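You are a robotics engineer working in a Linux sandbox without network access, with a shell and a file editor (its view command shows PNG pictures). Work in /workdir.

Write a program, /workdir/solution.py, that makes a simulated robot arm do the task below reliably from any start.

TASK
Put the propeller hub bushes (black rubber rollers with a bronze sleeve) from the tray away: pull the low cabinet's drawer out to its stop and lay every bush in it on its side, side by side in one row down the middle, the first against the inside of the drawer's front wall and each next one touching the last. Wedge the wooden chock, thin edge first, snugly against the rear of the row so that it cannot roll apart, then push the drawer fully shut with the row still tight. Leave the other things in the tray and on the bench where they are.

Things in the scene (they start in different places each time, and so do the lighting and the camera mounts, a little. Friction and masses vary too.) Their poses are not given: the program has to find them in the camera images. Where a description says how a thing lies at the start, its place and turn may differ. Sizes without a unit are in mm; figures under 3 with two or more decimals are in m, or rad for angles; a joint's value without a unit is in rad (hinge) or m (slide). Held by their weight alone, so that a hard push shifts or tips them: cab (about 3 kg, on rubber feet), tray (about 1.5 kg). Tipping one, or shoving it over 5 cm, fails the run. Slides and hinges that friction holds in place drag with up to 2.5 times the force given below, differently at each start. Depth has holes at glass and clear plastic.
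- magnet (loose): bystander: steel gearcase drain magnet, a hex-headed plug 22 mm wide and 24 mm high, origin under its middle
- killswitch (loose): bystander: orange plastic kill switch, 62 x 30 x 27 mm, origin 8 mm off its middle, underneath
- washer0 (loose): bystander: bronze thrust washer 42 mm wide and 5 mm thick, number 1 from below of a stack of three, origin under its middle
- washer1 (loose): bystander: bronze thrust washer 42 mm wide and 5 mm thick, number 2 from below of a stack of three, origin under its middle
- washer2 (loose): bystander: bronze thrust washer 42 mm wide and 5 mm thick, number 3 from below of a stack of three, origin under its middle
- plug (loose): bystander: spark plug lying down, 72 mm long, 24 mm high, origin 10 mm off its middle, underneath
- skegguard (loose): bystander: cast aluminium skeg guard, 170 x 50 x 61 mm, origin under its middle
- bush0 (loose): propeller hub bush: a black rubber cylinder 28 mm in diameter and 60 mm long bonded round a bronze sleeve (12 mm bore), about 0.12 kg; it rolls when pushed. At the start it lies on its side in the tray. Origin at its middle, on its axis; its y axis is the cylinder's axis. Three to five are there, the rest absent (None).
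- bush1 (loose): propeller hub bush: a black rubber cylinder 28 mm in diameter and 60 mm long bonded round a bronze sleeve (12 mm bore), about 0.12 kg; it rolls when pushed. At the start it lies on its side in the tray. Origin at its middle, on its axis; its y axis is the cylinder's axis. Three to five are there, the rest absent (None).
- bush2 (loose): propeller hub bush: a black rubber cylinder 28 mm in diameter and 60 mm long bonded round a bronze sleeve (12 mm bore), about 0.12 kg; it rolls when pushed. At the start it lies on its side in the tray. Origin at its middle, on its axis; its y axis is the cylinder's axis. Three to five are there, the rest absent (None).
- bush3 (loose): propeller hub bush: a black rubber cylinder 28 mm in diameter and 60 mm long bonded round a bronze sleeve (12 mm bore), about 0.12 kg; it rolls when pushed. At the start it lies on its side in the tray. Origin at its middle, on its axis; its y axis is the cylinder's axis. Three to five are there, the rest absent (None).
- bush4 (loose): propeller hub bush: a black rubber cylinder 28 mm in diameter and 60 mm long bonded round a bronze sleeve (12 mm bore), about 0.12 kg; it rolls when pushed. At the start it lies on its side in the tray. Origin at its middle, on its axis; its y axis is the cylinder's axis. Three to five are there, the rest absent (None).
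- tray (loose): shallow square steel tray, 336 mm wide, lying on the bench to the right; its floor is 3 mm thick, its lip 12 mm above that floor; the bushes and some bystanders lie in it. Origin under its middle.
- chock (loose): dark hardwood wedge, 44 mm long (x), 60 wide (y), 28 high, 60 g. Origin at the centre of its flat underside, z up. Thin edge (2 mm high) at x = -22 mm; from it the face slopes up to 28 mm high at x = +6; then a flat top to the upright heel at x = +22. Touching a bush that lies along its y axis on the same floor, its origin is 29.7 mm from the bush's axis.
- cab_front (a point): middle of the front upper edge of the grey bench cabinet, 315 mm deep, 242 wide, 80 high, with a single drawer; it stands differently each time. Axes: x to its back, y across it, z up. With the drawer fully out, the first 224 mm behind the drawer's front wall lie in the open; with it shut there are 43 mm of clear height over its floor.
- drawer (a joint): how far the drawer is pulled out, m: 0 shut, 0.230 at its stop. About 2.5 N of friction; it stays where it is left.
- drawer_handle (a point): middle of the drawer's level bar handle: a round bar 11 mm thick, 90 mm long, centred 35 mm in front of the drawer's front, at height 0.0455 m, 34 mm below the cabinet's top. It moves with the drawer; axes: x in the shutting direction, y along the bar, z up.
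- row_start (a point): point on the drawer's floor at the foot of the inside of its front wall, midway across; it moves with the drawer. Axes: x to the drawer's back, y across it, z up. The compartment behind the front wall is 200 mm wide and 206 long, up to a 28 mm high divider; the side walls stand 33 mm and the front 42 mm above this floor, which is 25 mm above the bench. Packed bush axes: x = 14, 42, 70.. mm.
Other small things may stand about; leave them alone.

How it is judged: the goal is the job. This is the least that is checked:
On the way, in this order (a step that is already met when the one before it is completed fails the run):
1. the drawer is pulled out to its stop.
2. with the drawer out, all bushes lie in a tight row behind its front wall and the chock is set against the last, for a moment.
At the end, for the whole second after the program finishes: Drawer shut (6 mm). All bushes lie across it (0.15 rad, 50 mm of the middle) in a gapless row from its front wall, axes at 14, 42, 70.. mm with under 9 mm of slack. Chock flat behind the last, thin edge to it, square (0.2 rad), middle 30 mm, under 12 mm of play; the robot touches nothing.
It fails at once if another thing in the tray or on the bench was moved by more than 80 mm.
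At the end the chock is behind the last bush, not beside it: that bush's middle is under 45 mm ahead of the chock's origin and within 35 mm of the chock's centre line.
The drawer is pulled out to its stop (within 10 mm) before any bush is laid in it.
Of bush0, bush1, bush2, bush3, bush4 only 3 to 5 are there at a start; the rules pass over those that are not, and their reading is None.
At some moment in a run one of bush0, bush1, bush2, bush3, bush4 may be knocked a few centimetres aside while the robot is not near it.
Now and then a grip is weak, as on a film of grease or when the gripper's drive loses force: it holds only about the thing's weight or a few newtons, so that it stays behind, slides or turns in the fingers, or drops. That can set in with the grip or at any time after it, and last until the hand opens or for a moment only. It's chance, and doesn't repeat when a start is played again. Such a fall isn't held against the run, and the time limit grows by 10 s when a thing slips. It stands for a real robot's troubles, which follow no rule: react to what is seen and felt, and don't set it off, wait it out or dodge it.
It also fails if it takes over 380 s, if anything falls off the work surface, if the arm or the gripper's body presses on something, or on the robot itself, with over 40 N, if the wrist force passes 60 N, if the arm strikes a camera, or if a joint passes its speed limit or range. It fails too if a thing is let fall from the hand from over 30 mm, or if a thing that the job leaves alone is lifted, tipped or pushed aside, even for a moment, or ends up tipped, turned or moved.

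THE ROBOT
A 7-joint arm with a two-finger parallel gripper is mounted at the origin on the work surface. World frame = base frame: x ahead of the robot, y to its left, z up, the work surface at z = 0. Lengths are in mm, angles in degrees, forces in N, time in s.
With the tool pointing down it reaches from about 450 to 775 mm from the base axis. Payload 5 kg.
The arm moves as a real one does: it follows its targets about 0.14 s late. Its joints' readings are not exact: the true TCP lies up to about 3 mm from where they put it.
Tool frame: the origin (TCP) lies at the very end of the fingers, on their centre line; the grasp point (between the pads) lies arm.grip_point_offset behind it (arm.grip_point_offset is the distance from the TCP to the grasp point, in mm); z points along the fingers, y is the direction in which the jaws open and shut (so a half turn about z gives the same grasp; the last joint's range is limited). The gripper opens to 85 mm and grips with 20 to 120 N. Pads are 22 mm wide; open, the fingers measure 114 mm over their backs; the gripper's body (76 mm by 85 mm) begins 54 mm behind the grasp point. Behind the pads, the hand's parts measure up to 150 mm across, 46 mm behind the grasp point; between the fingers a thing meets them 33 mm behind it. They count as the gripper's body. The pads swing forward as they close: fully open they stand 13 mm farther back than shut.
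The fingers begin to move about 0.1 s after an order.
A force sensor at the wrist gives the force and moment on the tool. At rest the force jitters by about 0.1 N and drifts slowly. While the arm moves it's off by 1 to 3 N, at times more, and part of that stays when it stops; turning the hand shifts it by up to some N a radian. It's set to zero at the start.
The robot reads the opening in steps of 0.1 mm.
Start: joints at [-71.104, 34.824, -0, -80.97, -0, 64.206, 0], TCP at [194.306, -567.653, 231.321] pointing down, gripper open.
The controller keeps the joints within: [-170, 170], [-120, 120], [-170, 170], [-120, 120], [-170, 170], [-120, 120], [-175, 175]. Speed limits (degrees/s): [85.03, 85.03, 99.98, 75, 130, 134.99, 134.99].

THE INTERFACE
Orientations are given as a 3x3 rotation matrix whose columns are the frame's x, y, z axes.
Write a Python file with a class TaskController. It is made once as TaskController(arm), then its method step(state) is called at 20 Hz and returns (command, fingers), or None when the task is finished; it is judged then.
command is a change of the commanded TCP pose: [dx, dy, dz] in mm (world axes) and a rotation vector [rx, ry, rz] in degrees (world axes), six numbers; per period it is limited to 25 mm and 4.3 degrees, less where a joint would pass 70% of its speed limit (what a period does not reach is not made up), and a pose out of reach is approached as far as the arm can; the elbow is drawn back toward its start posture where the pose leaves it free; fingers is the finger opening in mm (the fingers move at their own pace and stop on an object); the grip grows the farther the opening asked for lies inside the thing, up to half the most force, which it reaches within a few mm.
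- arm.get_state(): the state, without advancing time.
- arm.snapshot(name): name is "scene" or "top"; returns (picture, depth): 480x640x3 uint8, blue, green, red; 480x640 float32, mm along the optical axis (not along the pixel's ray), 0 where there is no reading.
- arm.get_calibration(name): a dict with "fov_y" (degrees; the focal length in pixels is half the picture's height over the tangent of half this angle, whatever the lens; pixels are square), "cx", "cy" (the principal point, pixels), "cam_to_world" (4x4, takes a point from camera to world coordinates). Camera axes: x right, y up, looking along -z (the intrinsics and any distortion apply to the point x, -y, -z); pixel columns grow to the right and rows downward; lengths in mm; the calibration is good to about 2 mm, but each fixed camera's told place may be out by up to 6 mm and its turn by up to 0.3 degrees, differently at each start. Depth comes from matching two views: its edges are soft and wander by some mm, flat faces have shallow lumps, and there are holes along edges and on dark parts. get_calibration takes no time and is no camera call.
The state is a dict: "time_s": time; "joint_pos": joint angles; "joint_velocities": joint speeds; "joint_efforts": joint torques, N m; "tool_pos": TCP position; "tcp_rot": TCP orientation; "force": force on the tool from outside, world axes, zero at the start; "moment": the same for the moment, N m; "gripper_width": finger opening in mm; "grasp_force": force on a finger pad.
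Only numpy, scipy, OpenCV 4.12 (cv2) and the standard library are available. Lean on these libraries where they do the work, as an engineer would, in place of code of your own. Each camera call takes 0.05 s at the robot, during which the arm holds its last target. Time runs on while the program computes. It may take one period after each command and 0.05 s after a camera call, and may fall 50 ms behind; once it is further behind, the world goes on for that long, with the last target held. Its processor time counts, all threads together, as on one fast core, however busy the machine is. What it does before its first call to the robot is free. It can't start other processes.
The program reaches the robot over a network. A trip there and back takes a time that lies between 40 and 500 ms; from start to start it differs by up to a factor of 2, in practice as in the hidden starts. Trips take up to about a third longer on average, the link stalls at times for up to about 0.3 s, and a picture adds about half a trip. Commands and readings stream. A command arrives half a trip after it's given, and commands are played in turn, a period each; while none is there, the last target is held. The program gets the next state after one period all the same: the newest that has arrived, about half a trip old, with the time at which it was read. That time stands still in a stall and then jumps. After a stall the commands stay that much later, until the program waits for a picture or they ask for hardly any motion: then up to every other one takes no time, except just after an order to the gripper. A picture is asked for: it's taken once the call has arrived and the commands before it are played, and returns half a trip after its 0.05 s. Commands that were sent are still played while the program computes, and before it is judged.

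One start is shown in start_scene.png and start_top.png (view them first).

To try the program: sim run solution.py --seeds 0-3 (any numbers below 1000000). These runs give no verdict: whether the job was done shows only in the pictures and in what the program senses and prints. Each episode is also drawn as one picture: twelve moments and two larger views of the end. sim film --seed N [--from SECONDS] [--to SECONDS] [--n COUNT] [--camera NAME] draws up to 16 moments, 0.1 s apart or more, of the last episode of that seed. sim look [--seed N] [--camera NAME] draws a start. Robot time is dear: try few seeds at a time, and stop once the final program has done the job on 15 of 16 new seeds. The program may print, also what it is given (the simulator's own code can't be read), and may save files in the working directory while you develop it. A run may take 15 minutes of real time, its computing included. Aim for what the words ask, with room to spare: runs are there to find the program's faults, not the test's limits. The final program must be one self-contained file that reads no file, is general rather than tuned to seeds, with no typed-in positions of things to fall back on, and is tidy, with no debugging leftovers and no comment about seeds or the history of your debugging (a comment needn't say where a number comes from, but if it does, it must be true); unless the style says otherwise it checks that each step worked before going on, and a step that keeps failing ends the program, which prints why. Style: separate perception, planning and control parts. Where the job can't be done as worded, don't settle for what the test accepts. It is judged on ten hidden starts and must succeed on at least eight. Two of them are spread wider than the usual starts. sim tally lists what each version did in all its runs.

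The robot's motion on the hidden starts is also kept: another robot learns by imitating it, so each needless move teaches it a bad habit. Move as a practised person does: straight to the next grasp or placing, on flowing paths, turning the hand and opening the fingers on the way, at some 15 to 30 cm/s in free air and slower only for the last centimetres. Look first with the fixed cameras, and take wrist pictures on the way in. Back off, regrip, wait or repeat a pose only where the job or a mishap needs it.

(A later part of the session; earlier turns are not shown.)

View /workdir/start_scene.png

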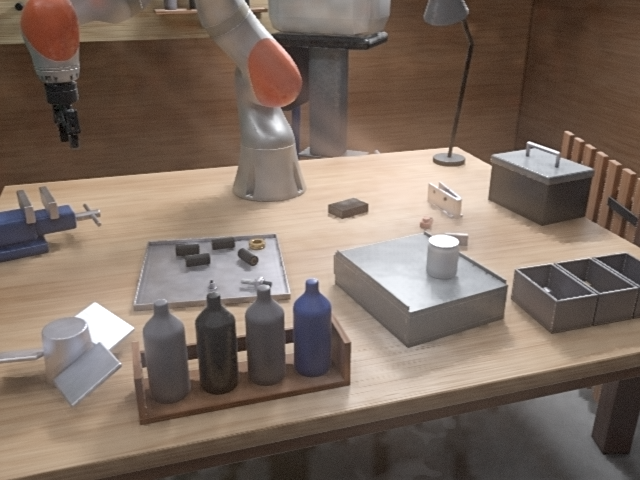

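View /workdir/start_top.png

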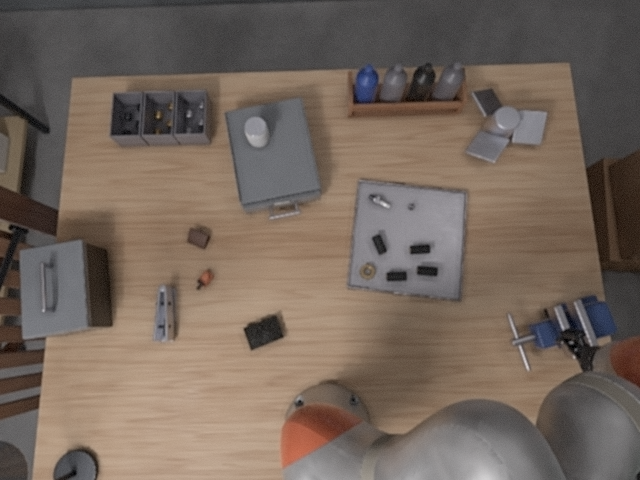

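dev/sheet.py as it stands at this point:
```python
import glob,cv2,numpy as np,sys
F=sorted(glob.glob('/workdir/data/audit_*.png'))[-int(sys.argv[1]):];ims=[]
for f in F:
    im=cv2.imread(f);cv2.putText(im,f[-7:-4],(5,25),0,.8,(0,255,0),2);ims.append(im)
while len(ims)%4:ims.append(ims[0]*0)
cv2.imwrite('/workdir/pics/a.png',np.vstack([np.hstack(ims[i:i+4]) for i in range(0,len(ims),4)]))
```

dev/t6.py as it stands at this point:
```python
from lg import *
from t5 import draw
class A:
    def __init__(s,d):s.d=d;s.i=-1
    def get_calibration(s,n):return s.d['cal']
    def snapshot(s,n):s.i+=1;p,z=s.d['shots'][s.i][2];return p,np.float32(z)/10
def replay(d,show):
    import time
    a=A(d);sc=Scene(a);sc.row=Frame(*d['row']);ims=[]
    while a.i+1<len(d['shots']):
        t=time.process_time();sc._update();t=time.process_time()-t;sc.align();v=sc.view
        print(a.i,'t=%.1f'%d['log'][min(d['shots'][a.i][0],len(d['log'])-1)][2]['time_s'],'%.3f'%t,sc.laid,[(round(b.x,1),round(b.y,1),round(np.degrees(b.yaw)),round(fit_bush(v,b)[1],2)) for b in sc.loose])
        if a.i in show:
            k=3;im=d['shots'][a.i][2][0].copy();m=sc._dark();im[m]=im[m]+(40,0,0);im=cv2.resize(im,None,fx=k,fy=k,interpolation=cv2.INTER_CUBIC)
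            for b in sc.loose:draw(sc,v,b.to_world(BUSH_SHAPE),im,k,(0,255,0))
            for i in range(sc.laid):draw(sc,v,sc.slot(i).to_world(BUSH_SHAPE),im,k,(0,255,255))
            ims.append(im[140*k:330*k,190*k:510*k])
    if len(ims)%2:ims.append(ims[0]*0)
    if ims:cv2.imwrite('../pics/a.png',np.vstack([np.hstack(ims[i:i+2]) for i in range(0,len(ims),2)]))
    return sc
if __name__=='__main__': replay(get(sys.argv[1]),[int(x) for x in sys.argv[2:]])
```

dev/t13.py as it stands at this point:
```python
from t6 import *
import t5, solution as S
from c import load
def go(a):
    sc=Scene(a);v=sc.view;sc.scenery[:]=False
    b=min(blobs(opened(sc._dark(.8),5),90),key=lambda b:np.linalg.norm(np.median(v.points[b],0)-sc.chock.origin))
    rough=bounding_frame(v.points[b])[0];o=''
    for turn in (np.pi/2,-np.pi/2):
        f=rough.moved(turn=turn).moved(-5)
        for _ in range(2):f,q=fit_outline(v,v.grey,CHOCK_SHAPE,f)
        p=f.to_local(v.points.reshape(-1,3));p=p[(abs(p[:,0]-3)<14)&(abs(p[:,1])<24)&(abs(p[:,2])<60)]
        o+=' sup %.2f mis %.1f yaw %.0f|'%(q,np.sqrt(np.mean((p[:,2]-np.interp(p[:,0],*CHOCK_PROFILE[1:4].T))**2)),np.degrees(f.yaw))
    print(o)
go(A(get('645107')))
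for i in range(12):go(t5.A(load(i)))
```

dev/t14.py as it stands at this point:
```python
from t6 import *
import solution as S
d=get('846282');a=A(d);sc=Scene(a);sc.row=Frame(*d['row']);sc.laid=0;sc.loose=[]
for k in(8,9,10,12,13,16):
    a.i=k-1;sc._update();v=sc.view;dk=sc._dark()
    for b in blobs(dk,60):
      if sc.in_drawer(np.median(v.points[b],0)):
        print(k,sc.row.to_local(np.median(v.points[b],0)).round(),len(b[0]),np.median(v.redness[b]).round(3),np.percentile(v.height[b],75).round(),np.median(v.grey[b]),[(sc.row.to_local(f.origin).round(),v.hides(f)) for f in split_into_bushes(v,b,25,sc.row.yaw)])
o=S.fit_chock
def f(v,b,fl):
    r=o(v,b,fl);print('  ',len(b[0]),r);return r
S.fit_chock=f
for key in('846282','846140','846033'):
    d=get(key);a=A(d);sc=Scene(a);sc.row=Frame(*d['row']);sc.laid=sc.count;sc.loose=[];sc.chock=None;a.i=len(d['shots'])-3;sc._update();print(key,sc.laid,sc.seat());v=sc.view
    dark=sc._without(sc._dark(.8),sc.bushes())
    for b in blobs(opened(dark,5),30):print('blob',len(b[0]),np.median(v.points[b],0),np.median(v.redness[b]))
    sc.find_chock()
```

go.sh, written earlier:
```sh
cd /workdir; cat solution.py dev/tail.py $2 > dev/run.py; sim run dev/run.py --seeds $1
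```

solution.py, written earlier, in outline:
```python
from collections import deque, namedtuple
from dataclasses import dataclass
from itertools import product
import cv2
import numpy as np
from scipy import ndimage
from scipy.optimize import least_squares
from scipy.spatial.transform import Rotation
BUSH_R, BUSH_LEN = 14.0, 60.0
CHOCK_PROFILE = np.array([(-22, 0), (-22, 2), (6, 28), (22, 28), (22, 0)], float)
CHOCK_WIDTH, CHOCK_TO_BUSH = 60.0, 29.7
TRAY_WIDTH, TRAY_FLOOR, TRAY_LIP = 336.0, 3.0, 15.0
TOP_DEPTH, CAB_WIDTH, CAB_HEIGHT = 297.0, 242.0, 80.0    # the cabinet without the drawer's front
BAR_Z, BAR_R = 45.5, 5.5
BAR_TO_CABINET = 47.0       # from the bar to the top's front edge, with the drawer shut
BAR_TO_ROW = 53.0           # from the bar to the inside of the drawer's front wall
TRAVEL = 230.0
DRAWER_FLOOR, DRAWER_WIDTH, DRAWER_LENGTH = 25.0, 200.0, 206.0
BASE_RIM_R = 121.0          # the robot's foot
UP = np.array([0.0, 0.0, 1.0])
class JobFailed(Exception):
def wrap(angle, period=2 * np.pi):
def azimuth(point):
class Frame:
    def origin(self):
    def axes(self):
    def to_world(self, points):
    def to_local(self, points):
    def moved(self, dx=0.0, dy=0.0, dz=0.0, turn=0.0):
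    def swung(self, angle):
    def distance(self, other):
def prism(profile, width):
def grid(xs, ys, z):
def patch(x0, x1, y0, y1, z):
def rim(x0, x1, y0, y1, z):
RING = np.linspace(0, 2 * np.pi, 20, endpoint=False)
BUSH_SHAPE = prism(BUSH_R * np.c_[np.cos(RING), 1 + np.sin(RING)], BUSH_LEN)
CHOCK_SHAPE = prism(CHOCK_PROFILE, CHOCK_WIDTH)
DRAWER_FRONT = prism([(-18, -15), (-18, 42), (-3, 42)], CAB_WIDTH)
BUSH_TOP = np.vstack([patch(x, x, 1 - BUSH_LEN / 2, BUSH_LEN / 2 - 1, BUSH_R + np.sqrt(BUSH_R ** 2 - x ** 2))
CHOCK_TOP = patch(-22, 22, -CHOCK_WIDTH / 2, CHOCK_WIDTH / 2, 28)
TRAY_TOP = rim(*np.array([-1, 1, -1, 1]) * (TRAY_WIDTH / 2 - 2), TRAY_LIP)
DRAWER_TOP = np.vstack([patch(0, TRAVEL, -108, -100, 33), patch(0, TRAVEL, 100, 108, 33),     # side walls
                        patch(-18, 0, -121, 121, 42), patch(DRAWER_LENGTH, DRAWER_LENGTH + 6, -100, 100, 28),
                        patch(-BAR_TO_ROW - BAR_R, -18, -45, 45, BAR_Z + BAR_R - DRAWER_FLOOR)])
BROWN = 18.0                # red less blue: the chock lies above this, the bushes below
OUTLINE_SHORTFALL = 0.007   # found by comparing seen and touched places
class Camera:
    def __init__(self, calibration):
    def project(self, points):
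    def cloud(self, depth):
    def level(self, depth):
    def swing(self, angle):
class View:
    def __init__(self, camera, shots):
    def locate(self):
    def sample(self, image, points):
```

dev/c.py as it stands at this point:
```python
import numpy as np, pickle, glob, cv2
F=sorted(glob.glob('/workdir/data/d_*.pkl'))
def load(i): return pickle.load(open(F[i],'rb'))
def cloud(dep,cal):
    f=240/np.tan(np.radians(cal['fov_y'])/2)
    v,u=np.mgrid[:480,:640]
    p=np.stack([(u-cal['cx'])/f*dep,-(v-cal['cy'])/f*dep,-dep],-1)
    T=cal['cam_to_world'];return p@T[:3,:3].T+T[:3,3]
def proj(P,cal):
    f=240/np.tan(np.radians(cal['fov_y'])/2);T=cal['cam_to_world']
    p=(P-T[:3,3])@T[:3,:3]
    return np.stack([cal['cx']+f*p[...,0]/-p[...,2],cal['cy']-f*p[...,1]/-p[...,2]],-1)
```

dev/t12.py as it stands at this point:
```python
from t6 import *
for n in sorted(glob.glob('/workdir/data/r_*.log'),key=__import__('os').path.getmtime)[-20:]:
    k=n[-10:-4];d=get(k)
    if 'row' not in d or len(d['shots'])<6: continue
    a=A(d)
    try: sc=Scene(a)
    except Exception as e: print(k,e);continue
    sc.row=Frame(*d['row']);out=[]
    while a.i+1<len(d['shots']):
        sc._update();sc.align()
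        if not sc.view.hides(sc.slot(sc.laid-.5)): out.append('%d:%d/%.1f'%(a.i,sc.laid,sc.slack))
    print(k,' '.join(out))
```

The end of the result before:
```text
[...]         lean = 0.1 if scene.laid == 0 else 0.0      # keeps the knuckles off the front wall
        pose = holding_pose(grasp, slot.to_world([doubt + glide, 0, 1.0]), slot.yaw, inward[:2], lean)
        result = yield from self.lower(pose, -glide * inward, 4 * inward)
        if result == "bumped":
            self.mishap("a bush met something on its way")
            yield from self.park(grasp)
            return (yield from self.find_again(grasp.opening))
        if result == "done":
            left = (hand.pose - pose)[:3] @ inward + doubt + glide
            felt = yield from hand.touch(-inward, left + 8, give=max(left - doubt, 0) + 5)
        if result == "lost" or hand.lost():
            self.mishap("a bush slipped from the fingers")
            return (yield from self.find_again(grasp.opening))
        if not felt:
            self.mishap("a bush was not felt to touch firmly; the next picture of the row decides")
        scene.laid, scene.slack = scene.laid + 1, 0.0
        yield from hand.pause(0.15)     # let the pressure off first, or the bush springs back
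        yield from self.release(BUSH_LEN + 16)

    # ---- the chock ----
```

```bash
cd /workdir; python3 -m pyflakes solution.py; awk 'length>120' solution.py; md5sum solution.py; cd dev; bash go.sh 200-203 dev/audit.py; python3 sheet.py 4
```

View /workdir/pics/a.png

```text
01c48787f89a9fd1bb8406989f8eeab0  solution.py
seed 200: ran (62.9 s, 0.27 s of it while the program computed)
  peaks (forces smoothed over 0.04 s; joint_speed as a share of its limit): {'wrist_N': 19.17, 'joint_speed': 0.57}
  printed:
    186403; bar -1.4; 7s out 3.7; n 3 cab 714 107 dx 1.5; 15s out 3.4;(e2.6)
     grasp [ 541. -236.   12.] room 6.5 76.0 [-2.  0. -5.] True
     align 0.08 deg; 23s out 1.9;(e4.1) 32s out 3.2;(e2.8) 41s down 1.3; 42s out -0.3; 48s in 4.5; T=50 F=0.1; AUDIT laid 3 chock (array([ 1.1, -0.2]), np.float64(2.0))
    Done: 3 bushes laid and chocked, drawer shut.
     peaks [9, 10, 10, 8, 19, 4, 15]
seed 201: ran (66.48 s, 0.22 s of it while the program computed)
  peaks (forces smoothed over 0.04 s; joint_speed as a share of its limit): {'wrist_N': 19.94, 'joint_speed': 0.57}
  printed:
    186216; bar -0.3; 7s out 7.7; n 3 cab 721 112 dx -2.5; 16s out 3.4; look5 laid 1 loose 2 -> 2 [0.0, 52.5] []
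    (e2.6) align -0.04 deg; 23s out 1.7;(e4.3) 31s out 2.6;(e3.4) 35s down MISS 25.0; 44s down 2.5; 45s out 1.0; 51s in 4.6; T=53 F=0.1; AUDIT laid 3 chock (array([4.3, 0.5]), np.float64(0.7))
    Done: 3 bushes laid and chocked, drawer shut.
     peaks [9, 13, 2, 9, 1, 18, 4, 17]
seed 202: ran (60.68 s, 0.12 s of it while the program computed)
  peaks (forces smoothed over 0.04 s; joint_speed as a share of its limit): {'wrist_N': 19.16, 'joint_speed': 0.57}
  printed:
    186216; bar -2.4; 6s out 6.9; n 3 cab 609 87 dx -1.4; 15s out 2.5;(e3.5)
     grasp [ 667. -171.   15.] room 6.0 72.0 [-2.  0. -2.] True
     22s out 2.9;(e3.1) 30s out 3.0;(e3.0) 37s down 2.1; 38s out 3.8; 45s in 4.7; T=47 F=0.1; look13 laid 2 loose 0 -> 1 [] [([73.0, 71.0], 0)]
     AUDIT laid 2 chock (array([3.4, 0.1]), np.float64(1.0))
    Done: 3 bushes laid and chocked, drawer shut.
     peaks [9, 9, 8, 8, 19, 3, 13]
seed 203: ran (69.65 s, 0.2 s of it while the program computed)
  peaks (forces smoothed over 0.04 s; joint_speed as a share of its limit): {'wrist_N': 18.72, 'joint_speed': 0.55}
  printed:
    210574; bar 0.1; 7s out 5.1; n 3 cab 688 88 dx 0.2; 15s out 4.5; look5 laid 1 loose 2 -> 2 [0.0, 115.5] []
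    (e1.5) align -0.25 deg;21.4 s: a bush slipped from the fingers
     look8 laid 1 loose 1 -> 2 [0.0, 114.8] []
     30s out 5.1;(e0.9) 39s out 2.9;(e3.1) 46s down 1.6; 48s out 3.2; 54s in 4.3; T=56 F=0.1; AUDIT laid 3 chock (array([ 1.9, -0.5]), np.float64(-0.4))
    Done: 3 bushes laid and chocked, drawer shut.
     peaks [8, 11, 11, 10, 19, 3, 16]
seed 200 drawn, picture: /workdir/pics/film_51_200.png
seed 201 drawn, picture: /workdir/pics/film_51_201.png
seed 202 drawn, picture: /workdir/pics/film_51_202.png
seed 203 drawn, picture: /workdir/pics/film_51_203.png
4 run
```

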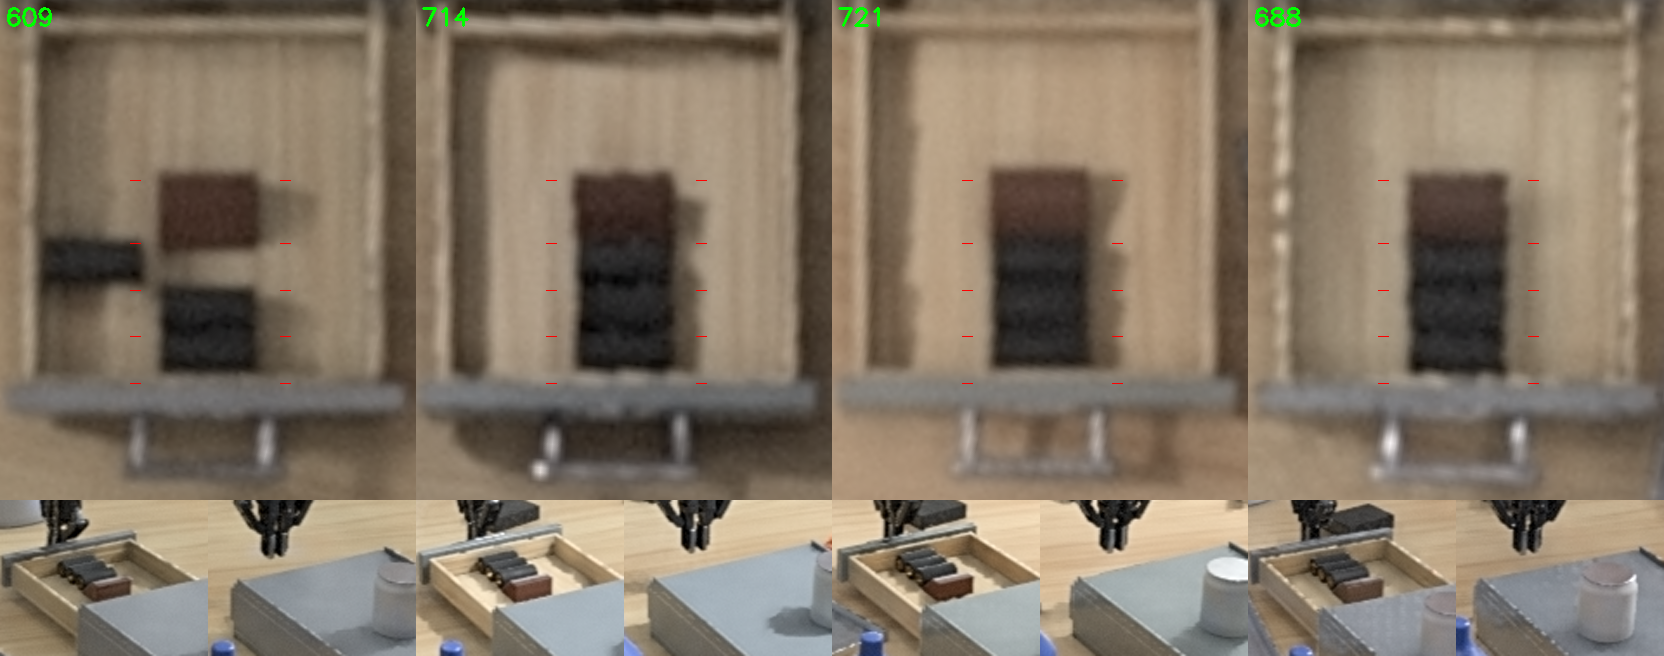

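```bash
cd /workdir/dev; bash go.sh 204-207 dev/audit.py; python3 sheet.py 4
```

View /workdir/pics/a.png

```text
seed 204: ran (76.02 s, 0.31 s of it while the program computed)
  peaks (forces smoothed over 0.04 s; joint_speed as a share of its limit): {'wrist_N': 19.92, 'joint_speed': 0.56}
  printed:
    811211; bar 0.2; 7s out 5.6; n 3 cab 694 129 dx -0.3; 15s out 3.1;(e2.9) align 0.01 deg; 22s out 2.5;(e3.5) look8 laid 0 loose 0 -> 2 [] [([97.0, 0.0], 1), ([45.0, -18.0], 0)]
    27.3 s: the row has been disturbed
     32s out 3.3;(e2.7) 38s out 3.6;(e2.4) 46s out 2.8;(e3.2) 53s down 1.7; 54s out 1.2; 61s in 4.5; T=63 F=0.1; AUDIT laid 3 chock (array([ 2.9, -0.6]), np.float64(1.5))
    Done: 3 bushes laid and chocked, drawer shut.
     peaks [9, 12, 10, 12, 10, 9, 19, 4, 15]
seed 205: ran (84.82 s, 0.25 s of it while the program computed)
  peaks (forces smoothed over 0.04 s; joint_speed as a share of its limit): {'wrist_N': 19.62, 'joint_speed': 0.58}
  printed:
    852761; bar -2.8; 7s out 6.3; n 4 cab 658 97 dx -0.8; 15s out 3.3; look5 laid 1 loose 3 -> 3 [0.0, 0.0, 118.5] []
    (e2.7) align 0.03 deg; 24s out 1.9;(e4.1) 32s out 2.5;(e3.5)
     grasp [ 689. -388.   15.] room 5.0 76.0 [-2.  0. -2.] True
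     41s out 3.1;(e2.9) 50s down MISS 21.0;55.8 s: the chock has shifted in the fingers
     57s out MISS 12.0;60.6 s: the chock was not felt to seat
     69s in 5.8; T=71 F=0.2; AUDIT laid 4 chock (array([2.9, 5.4]), np.float64(-0.3))
    Done: 4 bushes laid and chocked, drawer shut.
     peaks [8, 12, 9, 9, 8, 1, 1, 16]
seed 206: ran (2.58 s, 0.23 s of it while the program computed)
  peaks (forces smoothed over 0.04 s; joint_speed as a share of its limit): {'wrist_N': 0.02, 'joint_speed': 0.0}
  printed:
    844344; bar 0.3;Stopped: the chock is not in view.
     peaks []
seed 207: ran (66.48 s, 0.27 s of it while the program computed)
  peaks (forces smoothed over 0.04 s; joint_speed as a share of its limit): {'wrist_N': 19.66, 'joint_speed': 0.53}
  printed:
    834079; bar 0.2; 7s out 4.8; n 3 cab 651 110 dx 0.6; 15s out 4.2;(e1.8) align -0.19 deg; 24s out 1.4;(e4.6) 33s out MISS 6.2;34.8 s: a bush was not felt to touch firmly; the next picture of the row decides
    (e-0.2) 43s down 1.4; 45s out 0.1; 51s in 4.6; T=53 F=0.1; AUDIT laid 3 chock (array([6.5, 1. ]), np.float64(2.8))
    Done: 3 bushes laid and chocked, drawer shut.
     peaks [9, 11, 9, 1, 20, 3, 14]
seed 204 drawn, picture: /workdir/pics/film_55_204.png
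seed 205 drawn, picture: /workdir/pics/film_55_205.png
seed 207 drawn, picture: /workdir/pics/film_55_207.png
4 run
```

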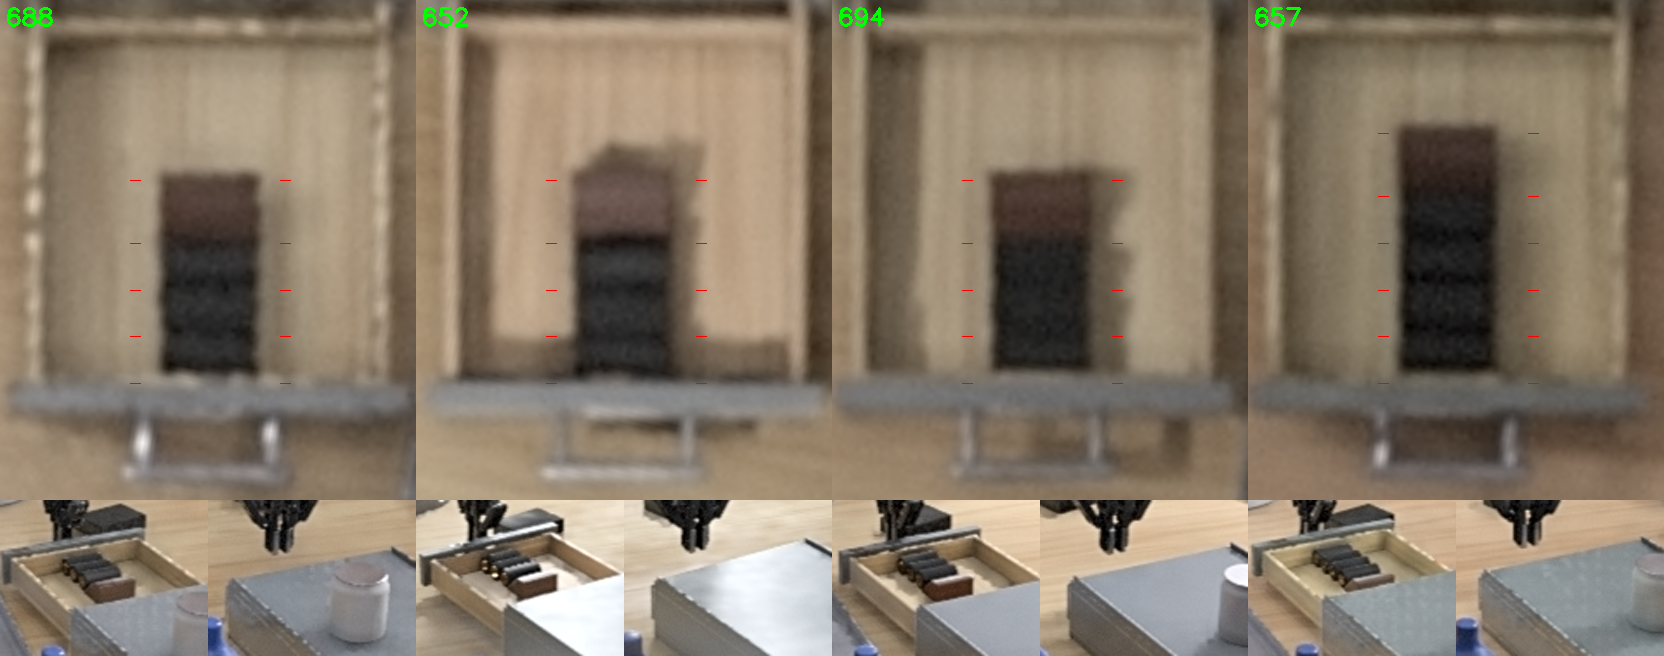

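```bash
cd /workdir/dev; cat dump.py t5.py; cat > t13.py <<'EOF'
from t6 import *
import solution as S
d=get('844344');a=A(d);sc=Scene.__new__(Scene)
try: sc.__init__(a)
except JobFailed as e: print(e)
v=sc.view;dark=sc._without(sc._dark(0.8),sc.bushes());print(len(sc.loose))
for blob in blobs(opened(dark,5),40):
    p=np.median(v.points[blob],0);print(len(blob[0]),p.round(),np.median(v.redness[blob]).round(1),np.median(v.grey[blob]).round(),fit_chock(v,blob,0) if len(blob[0])<900 else '')
print(np.median(v.grey[sc.bench]))
im=d['shots'][0][2][0].copy();im2=im.copy();im2[dark]=(255,0,0)
cv2.imwrite('../pics/a.png',cv2.resize(np.hstack([im[100:380,100:400],im2[100:380,100:400]]),None,fx=3,fy=3,interpolation=cv2.INTER_CUBIC))
EOF
python3 t13.py
```

View /workdir/pics/a.png

```text
import numpy as np, pickle, time, os
class TaskController:
    def __init__(s, arm):
        s.arm=arm
        d={'state':arm.get_state(),'gpo':arm.grip_point_offset}
        for n in ('top','scene'):
            d[n]=[arm.snapshot(n) for _ in range(3)]
            d[n+'_cal']=arm.get_calibration(n)
        print(d['state'],d['gpo'],d['top_cal'],d['scene_cal'],arm.get_state()['time_s'], dir(arm))
        pickle.dump(d,open('/workdir/data/d_%d.pkl'%time.time_ns(),'wb'))
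    def step(s,st): return None
import sys,time;sys.path.insert(0,'/workdir')
from solution import *
import solution as S
from c import load,F
class A:
    def __init__(s,d):s.d=d;s.i=0
    def get_calibration(s,n):return s.d[n+'_cal']
    def snapshot(s,n):s.i+=1;return s.d[n][s.i%3]
def draw(sc,v,pts,im,k,col):
    h=cv2.convexHull(((v.camera.project(pts)+.5)*k*16-8).astype(np.int32));cv2.polylines(im,[h],True,col,1,cv2.LINE_AA,4)
if __name__=='__main__':
  ims=[]
  for i in range(len(F)):
    d=load(i);t=time.process_time();sc=Scene(A(d));t=time.process_time()-t
    v=sc.view;sc.row=sc.cabinet.moved(-47-230+53,dz=25)
    t2=time.process_time()
    gs=[plan_bush_grasp(sc,b) for b in sc.loose];g=plan_chock_grasp(sc);t2=time.process_time()-t2
    print(i,'t %.2f %.3f'%(t,t2),'cab %.1f %.1f %.2f'%(sc.cabinet.x,sc.cabinet.y,np.degrees(sc.cabinet.yaw)),'out %.1f'%sc.drawer_out,sc.count,[(round(x.room,1),x.opening,x.offset[[0,2]].tolist()) if x.room<6.5 or x.offset[2]!=-13 else '' for x in gs+[g]],
      'sup',[round(float(fit_bush(v,b)[1]),2) for b in sc.loose],'chock %.0f %.0f %.0f'%(sc.chock.x,sc.chock.y,np.degrees(sc.chock.yaw)))
    k=3;im=d['top'][0][0].copy();im[sc.scenery]=im[sc.scenery]*.6+(0,0,100);im=cv2.resize(im,None,fx=k,fy=k,interpolation=cv2.INTER_CUBIC)
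    for b in sc.loose:draw(sc,v,b.to_world(BUSH_SHAPE),im,k,(0,255,0))
    draw(sc,v,sc.chock.to_world(CHOCK_SHAPE),im,k,(0,255,0));draw(sc,v,sc.chock.to_world(patch(6,22,-30,30,28)),im,k,(0,255,255))
    draw(sc,v,sc.tray.to_world(TRAY_TOP),im,k,(255,255,0));draw(sc,v,sc.cabinet.to_world(rim(0,297,-121,121,80)),im,k,(255,255,0))
    draw(sc,v,sc.cabinet.to_world(rim(-53.5,-42.5,-45,45,45.5)),im,k,(255,255,0))
    ims.append(im[140*k:350*k,150*k:510*k])
  for j in (0,1):cv2.imwrite('../pics/%s.png'%'ab'[j],np.vstack([np.hstack(ims[i:i+2]) for i in range(6*j,6*j+6,2)]))
the chock is not in view
3
66 [879.  71.  82.] -5.3 92.0 (inf, None)
280 [688.  23.  62.] 1.8 89.0 (inf, None)
65 [684.  88.  68.] -3.0 89.0 (np.float64(36.89532428009467), Frame(x=np.float64(676.6919632544647), y=np.float64(91.3798821492549), z=np.float64(0.0), yaw=np.float64(0.1700662405566339)))
79 [583. 395.  18.] 30.0 80.0 (np.float64(2.3276323929300284), Frame(x=np.float64(581.0360665934311), y=np.float64(389.8233357753954), z=np.float64(0.0), yaw=np.float64(-0.7538581316190199)))
1000 [408. 646.  47.] 11.0 49.0 
44 [482. 402.  19.] 36.5 80.0 (inf, None)
175 [336. 445.  33.] 16.7 87.0 (np.float64(21.673307943967195), Frame(x=np.float64(347.21774173004513), y=np.float64(436.01931988722254), z=np.float64(0.0), yaw=np.float64(1.8670241902225309)))
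156 [ 340. -761.   32.] -12.3 57.0 (np.float64(31.220571830559162), Frame(x=np.float64(344.00464520248), y=np.float64(-759.2539868364534), z=np.float64(0.0), yaw=np.float64(-2.986935094725305)))
829 [268. 178.  26.] 13.7 57.0 (np.float64(6.1923842014954165), Frame(x=np.float64(252.23545863255788), y=np.float64(177.44928522982303), z=np.float64(0.0), yaw=np.float64(0.45378355149572963)))
357 [ 247. -579.   65.] -5.7 76.0 (np.float64(47.74634918377384), Frame(x=np.float64(255.8763505217709), y=np.float64(-582.4095461298342), z=np.float64(0.0), yaw=np.float64(1.827138827849144)))
53 [ 224. -544.   55.] 7.0 81.0 (np.float64(30.16655583033947), Frame(x=np.float64(221.209750690406), y=np.float64(-549.1295281081611), z=np.float64(0.0), yaw=np.float64(-0.5386892113631742)))
185 [107. -21.  40.] 25.0 92.0 (inf, None)
125.17067
```

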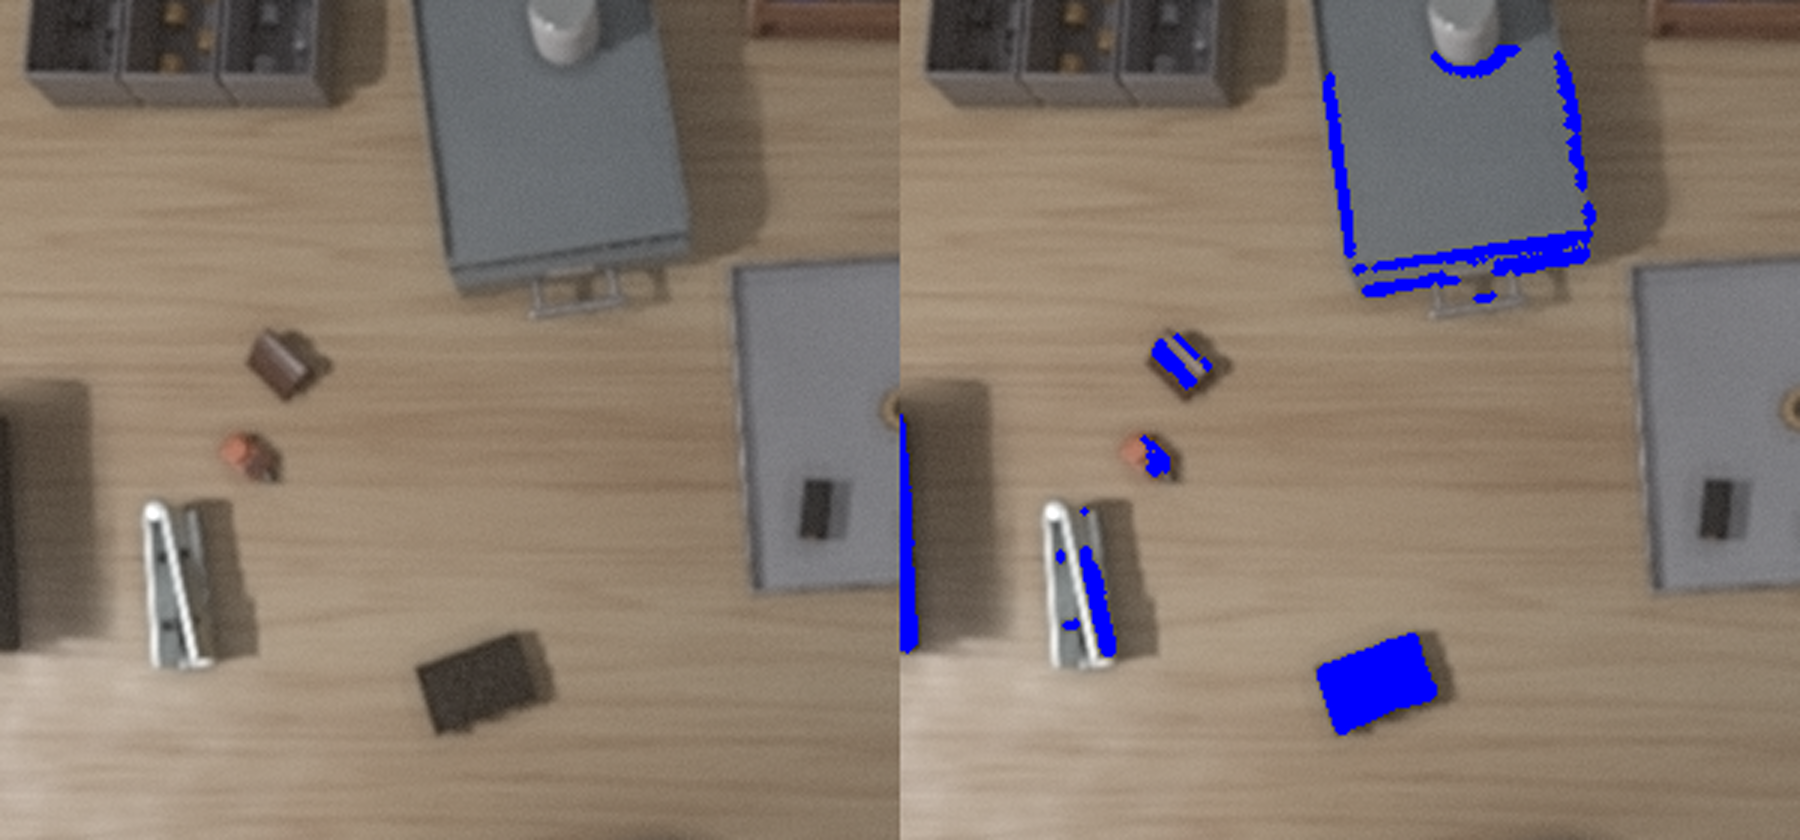

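```bash
cd /workdir/dev; cat > dump2.py <<'EOF'
import pickle, time, numpy as np
class TaskController:
    def __init__(s, arm):
        d={'top':[arm.snapshot('top') for _ in range(3)],'top_cal':arm.get_calibration('top')}
        n='/workdir/data/s_%d_%d.pkl'%(time.time_ns(),np.random.default_rng().integers(1000));print(n)
        pickle.dump(d,open(n,'wb'))
    def step(s,st): return None
EOF
cd ..; sim run dev/dump2.py --seeds 300-339 > dev/dump2.out 2>&1; tail -3 dev/dump2.out; ls data/s_* | wc -l; cd dev; cat > t14.py <<'EOF'
from t5 import *
import glob,pickle,lg,os
def starts():
    for f in sorted(glob.glob('/workdir/data/s_*.pkl'))+sorted(glob.glob('/workdir/data/d_*.pkl')): yield f[-12:-4],pickle.load(open(f,'rb'))
    seen=set()
    for n in sorted(glob.glob('/workdir/data/r_*.log'),key=os.path.getmtime)[-20:]:
        k=n[-10:-4];d=lg.get(k)
        if len(d['shots'])>=3: yield k,{'top':[(s[2][0],np.float32(s[2][1])/10) for s in d['shots'][:3]],'top_cal':d['cal']}
if __name__=='__main__':
  ims=[]
  for i,(k,d) in enumerate(starts()):
    sc=Scene.__new__(Scene)
    try: sc.__init__(A(d))
    except JobFailed as e: print(i,k,'FAIL',e);ims.append(cv2.resize(d['top'][0][0][120:360,130:530],(400,240)));continue
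    v=sc.view;sc.row=sc.cabinet.moved(-47-230+53,dz=25)
    gs=[plan_bush_grasp(sc,b) for b in sc.loose];g=plan_chock_grasp(sc)
    print(i,k,'cab %.0f %.0f %.0f'%(sc.cabinet.x,sc.cabinet.y,np.degrees(sc.cabinet.yaw)),'out %.1f'%sc.drawer_out,hook_range(sc.cabinet),sc.count,'room %.1f %.1f'%(min(x.room for x in gs),g.room),
      'sup %.2f'%min(fit_bush(v,b)[1] for b in sc.loose),'chock %.0f %.0f %.0f sup %.2f'%(sc.chock.x,sc.chock.y,np.degrees(sc.chock.yaw),fit_outline(v,v.grey,CHOCK_SHAPE,sc.chock)[1]))
    im=d['top'][0][0].copy()
    for b in sc.loose:draw(sc,v,b.to_world(BUSH_SHAPE),im,1,(0,255,0))
    draw(sc,v,sc.tray.to_world(TRAY_TOP),im,1,(255,255,0));draw(sc,v,sc.cabinet.to_world(rim(0,297,-121,121,80)),im,1,(255,255,0))
    u,w=sc.camera.project(sc.chock.origin+14*UP).astype(int);z=cv2.resize(d['top'][0][0],None,fx=3,fy=3,interpolation=cv2.INTER_CUBIC)
    draw(sc,v,sc.chock.to_world(CHOCK_SHAPE),z,3,(0,255,0));draw(sc,v,sc.chock.to_world(patch(6,22,-30,30,28)),z,3,(0,255,255))
    im=im[120:360,130:530].copy();im[-108:,130:238]=z[3*w-54:3*w+54,3*u-54:3*u+54];cv2.putText(im,str(i),(5,20),0,.7,(0,255,0),2);ims.append(im)
  while len(ims)%20: ims.append(ims[0]*0)
  for j in range(len(ims)//20): cv2.imwrite('../pics/s%d.png'%j,np.vstack([np.hstack(ims[i:i+4]) for i in range(20*j,20*j+20,4)]))
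EOF
python3 t14.py
```

```text
  printed:
    /workdir/data/s_1799228007136435457_207.pkl
40 run
40
0 2063_357 cab 726 103 9 out 1.4 230.0 4 room 6.5 6.5 sup 0.82 chock 456 369 10 sup 0.92
1 2124_323 cab 698 132 9 out 2.6 230.0 5 room 6.5 6.5 sup 0.73 chock 470 368 -25 sup 0.73
2 7448_859 cab 682 52 12 out 4.3 230.0 3 room 6.5 6.5 sup 0.42 chock 548 392 -74 sup 0.83
3 0375_109 cab 683 94 17 out 0.7 230.0 4 room 6.5 6.5 sup 0.68 chock 578 379 -20 sup 0.72
4 2670_820 cab 706 129 13 out 0.2 230.0 4 room 6.5 6.5 sup 0.75 chock 568 410 -133 sup 0.94
5 6720_723 cab 673 59 12 out 0.5 230.0 3 room 6.5 6.5 sup 0.67 chock 471 398 60 sup 0.83
6 5490_134 cab 684 85 16 out 1.5 230.0 4 room 6.5 6.5 sup 0.63 chock 463 375 82 sup 0.76
7 0861_944 cab 740 107 16 out -1.8 230.0 4 room 6.5 6.5 sup 0.68 chock 474 395 136 sup 0.84
8 2485_141 cab 626 22 11 out 3.1 230.0 3 room 6.5 6.5 sup 0.56 chock 549 403 -28 sup 0.97
9 84914_12 cab 686 60 13 out 1.5 230.0 4 room 6.5 6.5 sup 0.69 chock 451 388 26 sup 0.93
10 2682_146 cab 647 88 14 out 3.8 230.0 5 room 6.5 6.5 sup 0.59 chock 454 410 41 sup 0.83
11 7299_978 cab 652 65 14 out 1.6 230.0 5 room 6.5 6.5 sup 0.64 chock 477 390 53 sup 0.83
12 3013_167 cab 731 72 6 out 3.5 230.0 3 room 6.5 6.5 sup 0.66 chock 449 404 143 sup 0.64
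13 2120_233 cab 675 146 10 out 1.2 230.0 3 room 6.5 6.5 sup 0.67 chock 586 394 3 sup 0.96
14 8608_179 cab 683 104 14 out 1.0 230.0 5 room 6.5 6.5 sup 0.76 chock 552 376 70 sup 0.88
15 0407_930 cab 705 124 12 out -0.1 230.0 4 room 6.5 6.5 sup 0.80 chock 557 398 -108 sup 0.90
16 9814_874 cab 681 92 12 out 0.6 230.0 5 room 6.5 6.5 sup 0.53 chock 452 390 -68 sup 0.96
17 8317_603 FAIL the chock is not in view
18 1124_817 cab 700 121 9 out 1.3 230.0 5 room 6.5 6.5 sup 0.67 chock 574 369 38 sup 0.87
19 1860_785 cab 710 136 7 out 2.7 230.0 5 room 6.5 6.5 sup 0.79 chock 569 406 -8 sup 0.97
20 01620_71 cab 709 124 13 out 1.5 230.0 3 room 6.5 6.5 sup 0.72 chock 557 378 118 sup 0.90
21 4620_409 cab 673 78 14 out 4.5 230.0 3 room 6.5 6.5 sup 0.63 chock 585 367 -111 sup 0.82
22 30154_78 cab 721 121 14 out 0.9 230.0 4 room 6.5 6.5 sup 0.64 chock 481 368 147 sup 0.75
23 1371_782 cab 708 106 9 out 0.5 230.0 3 room 6.5 6.5 sup 0.67 chock 562 402 148 sup 0.86
24 5015_468 cab 689 141 9 out 1.8 230.0 4 room 6.5 6.5 sup 0.52 chock 554 392 -109 sup 0.69
25 6982_749 cab 648 118 13 out -1.7 230.0 5 room 6.5 6.5 sup 0.67 chock 458 393 88 sup 0.89
26 3738_310 cab 660 106 16 out -1.7 230.0 3 room 6.5 1.5 sup 0.58 chock 424 441 93 sup 0.90
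27 17436_37 cab 669 161 7 out 2.0 230.0 4 room 6.5 3.0 sup 0.67 chock 436 473 110 sup 0.88
28 7794_774 cab 700 134 13 out 2.2 230.0 4 room 6.5 6.5 sup 0.69 chock 579 393 -77 sup 0.88
29 88108_79 cab 689 89 17 out 4.7 230.0 5 room 6.5 6.5 sup 0.69 chock 576 393 -106 sup 0.79
30 2168_734 cab 753 144 9 out 0.4 230.0 5 room 6.4 6.5 sup 0.58 chock 557 373 51 sup 0.88
31 20973_30 FAIL the chock is not in view
32 8965_827 cab 606 113 13 out 2.8 230.0 5 room 6.5 6.5 sup 0.78 chock 464 397 137 sup 0.75
33 3049_890 cab 644 93 15 out 3.0 230.0 4 room 6.4 6.5 sup 0.73 chock 459 386 -158 sup 1.00
34 0620_568 cab 699 133 9 out 2.9 230.0 4 room 6.5 6.5 sup 0.67 chock 557 377 6 sup 0.88
35 3170_158 cab 679 139 10 out 1.1 230.0 4 room 6.5 6.5 sup 0.66 chock 561 382 -179 sup 0.99
36 7760_365 cab 660 42 6 out -0.2 230.0 3 room 6.5 6.5 sup 0.70 chock 464 389 -25 sup 0.97
37 2686_570 cab 661 76 16 out 2.0 230.0 4 room 6.5 6.5 sup 0.71 chock 574 377 132 sup 0.77
38 5457_207 cab 655 102 15 out 2.8 230.0 5 room 6.5 6.5 sup 0.70 chock 563 396 -52 sup 0.76
39 6378_438 cab 718 104 13 out 3.3 230.0 4 room 6.5 6.5 sup 0.74 chock 556 385 -160 sup 0.94
40 12383237 cab 715 150 6 out 0.1 230.0 4 room 6.5 6.5 sup 0.64 chock 561 401 -24 sup 0.79
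41 90223990 cab 701 114 17 out 0.0 230.0 5 room 6.5 6.5 sup 0.71 chock 575 389 -52 sup 0.53
42 58751937 cab 686 126 9 out -0.4 230.0 4 room 6.5 6.5 sup 0.58 chock 463 398 -31 sup 0.86
43 87446278 cab 650 103 7 out 2.5 230.0 4 room 6.5 6.5 sup 0.70 chock 573 382 34 sup 0.92
44 03183467 cab 708 143 7 out 0.7 230.0 3 room 6.5 6.5 sup 0.61 chock 472 396 20 sup 0.84
45 69507546 cab 602 82 12 out 2.0 230.0 4 room 6.5 6.5 sup 0.62 chock 479 397 149 sup 0.92
46 66019824 cab 624 108 8 out 0.9 230.0 5 room 6.5 6.5 sup 0.67 chock 569 400 159 sup 0.70
47 07867030 cab 696 47 15 out 0.9 230.0 3 room 6.5 6.5 sup 0.50 chock 405 391 -103 sup 0.97
48 14650430 cab 718 87 14 out -0.1 230.0 3 room 6.5 6.5 sup 0.68 chock 582 397 -117 sup 0.87
49 77193594 cab 705 126 10 out -0.4 230.0 4 room 6.5 6.5 sup 0.78 chock 577 406 166 sup 0.45
50 39998238 cab 675 34 7 out 0.3 230.0 4 room 6.5 6.5 sup 0.66 chock 563 387 -92 sup 0.94
51 06237989 cab 630 140 6 out 2.3 230.0 5 room 6.5 6.5 sup 0.57 chock 446 376 23 sup 0.82
52 409487 cab 650 103 7 out 2.7 230.0 4 room 6.5 6.5 sup 0.74 chock 573 382 34 sup 0.91
53 409568 cab 701 114 17 out -0.2 230.0 5 room 6.5 6.5 sup 0.72 chock 575 389 -52 sup 0.59
54 802068 cab 704 97 9 out 2.3 230.0 3 room 6.5 6.5 sup 0.77 chock 472 386 26 sup 0.87
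55 802123 cab 737 84 6 out 3.6 230.0 5 room 6.5 6.5 sup 0.80 chock 567 383 -114 sup 0.85
56 802003 cab 671 110 16 out 0.3 230.0 5 room 6.5 6.5 sup 0.80 chock 570 382 150 sup 0.82
57 240891 cab 714 101 9 out -1.3 230.0 3 room 6.5 6.5 sup 0.79 chock 474 378 -86 sup 0.97
58 243954 cab 726 129 13 out 2.6 230.0 4 room 6.5 6.5 sup 0.63 chock 465 372 -63 sup 0.94
59 249800 cab 721 138 7 out -0.2 230.0 5 room 6.5 6.5 sup 0.72 chock 573 385 166 sup 0.51
60 237095 cab 706 53 16 out 0.2 230.0 4 room 6.5 6.5 sup 0.59 chock 464 410 -99 sup 0.93
61 289880 cab 626 115 14 out 2.1 230.0 3 room 6.5 6.5 sup 0.66 chock 471 375 21 sup 0.91
62 279716 cab 671 97 11 out 1.6 230.0 3 room 6.5 6.5 sup 0.56 chock 468 373 164 sup 0.90
63 270066 cab 696 123 11 out 3.1 230.0 4 room 6.5 6.5 sup 0.65 chock 580 373 -90 sup 0.97
64 265179 cab 746 83 7 out 0.6 230.0 5 room 6.5 6.5 sup 0.67 chock 563 386 176 sup 0.93
65 186403 cab 714 107 8 out 1.4 230.0 3 room 6.5 6.5 sup 0.63 chock 469 376 149 sup 0.91
66 186216 cab 721 112 12 out 0.3 230.0 3 room 6.5 2.7 sup 0.58 chock 465 400 73 sup 0.90
67 210574 cab 688 88 9 out -0.1 230.0 3 room 6.5 6.5 sup 0.70 chock 481 372 74 sup 0.96
68 844344 FAIL the chock is not in view
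69 834079 cab 651 110 12 out -0.2 230.0 3 room 6.5 6.5 sup 0.34 chock 446 382 -167 sup 0.81
70 811211 cab 694 129 8 out -0.2 230.0 3 room 6.5 6.5 sup 0.61 chock 453 393 85 sup 0.82
71 852761 cab 658 97 8 out 2.9 230.0 4 room 6.5 6.5 sup 0.66 chock 558 368 178 sup 0.97
```

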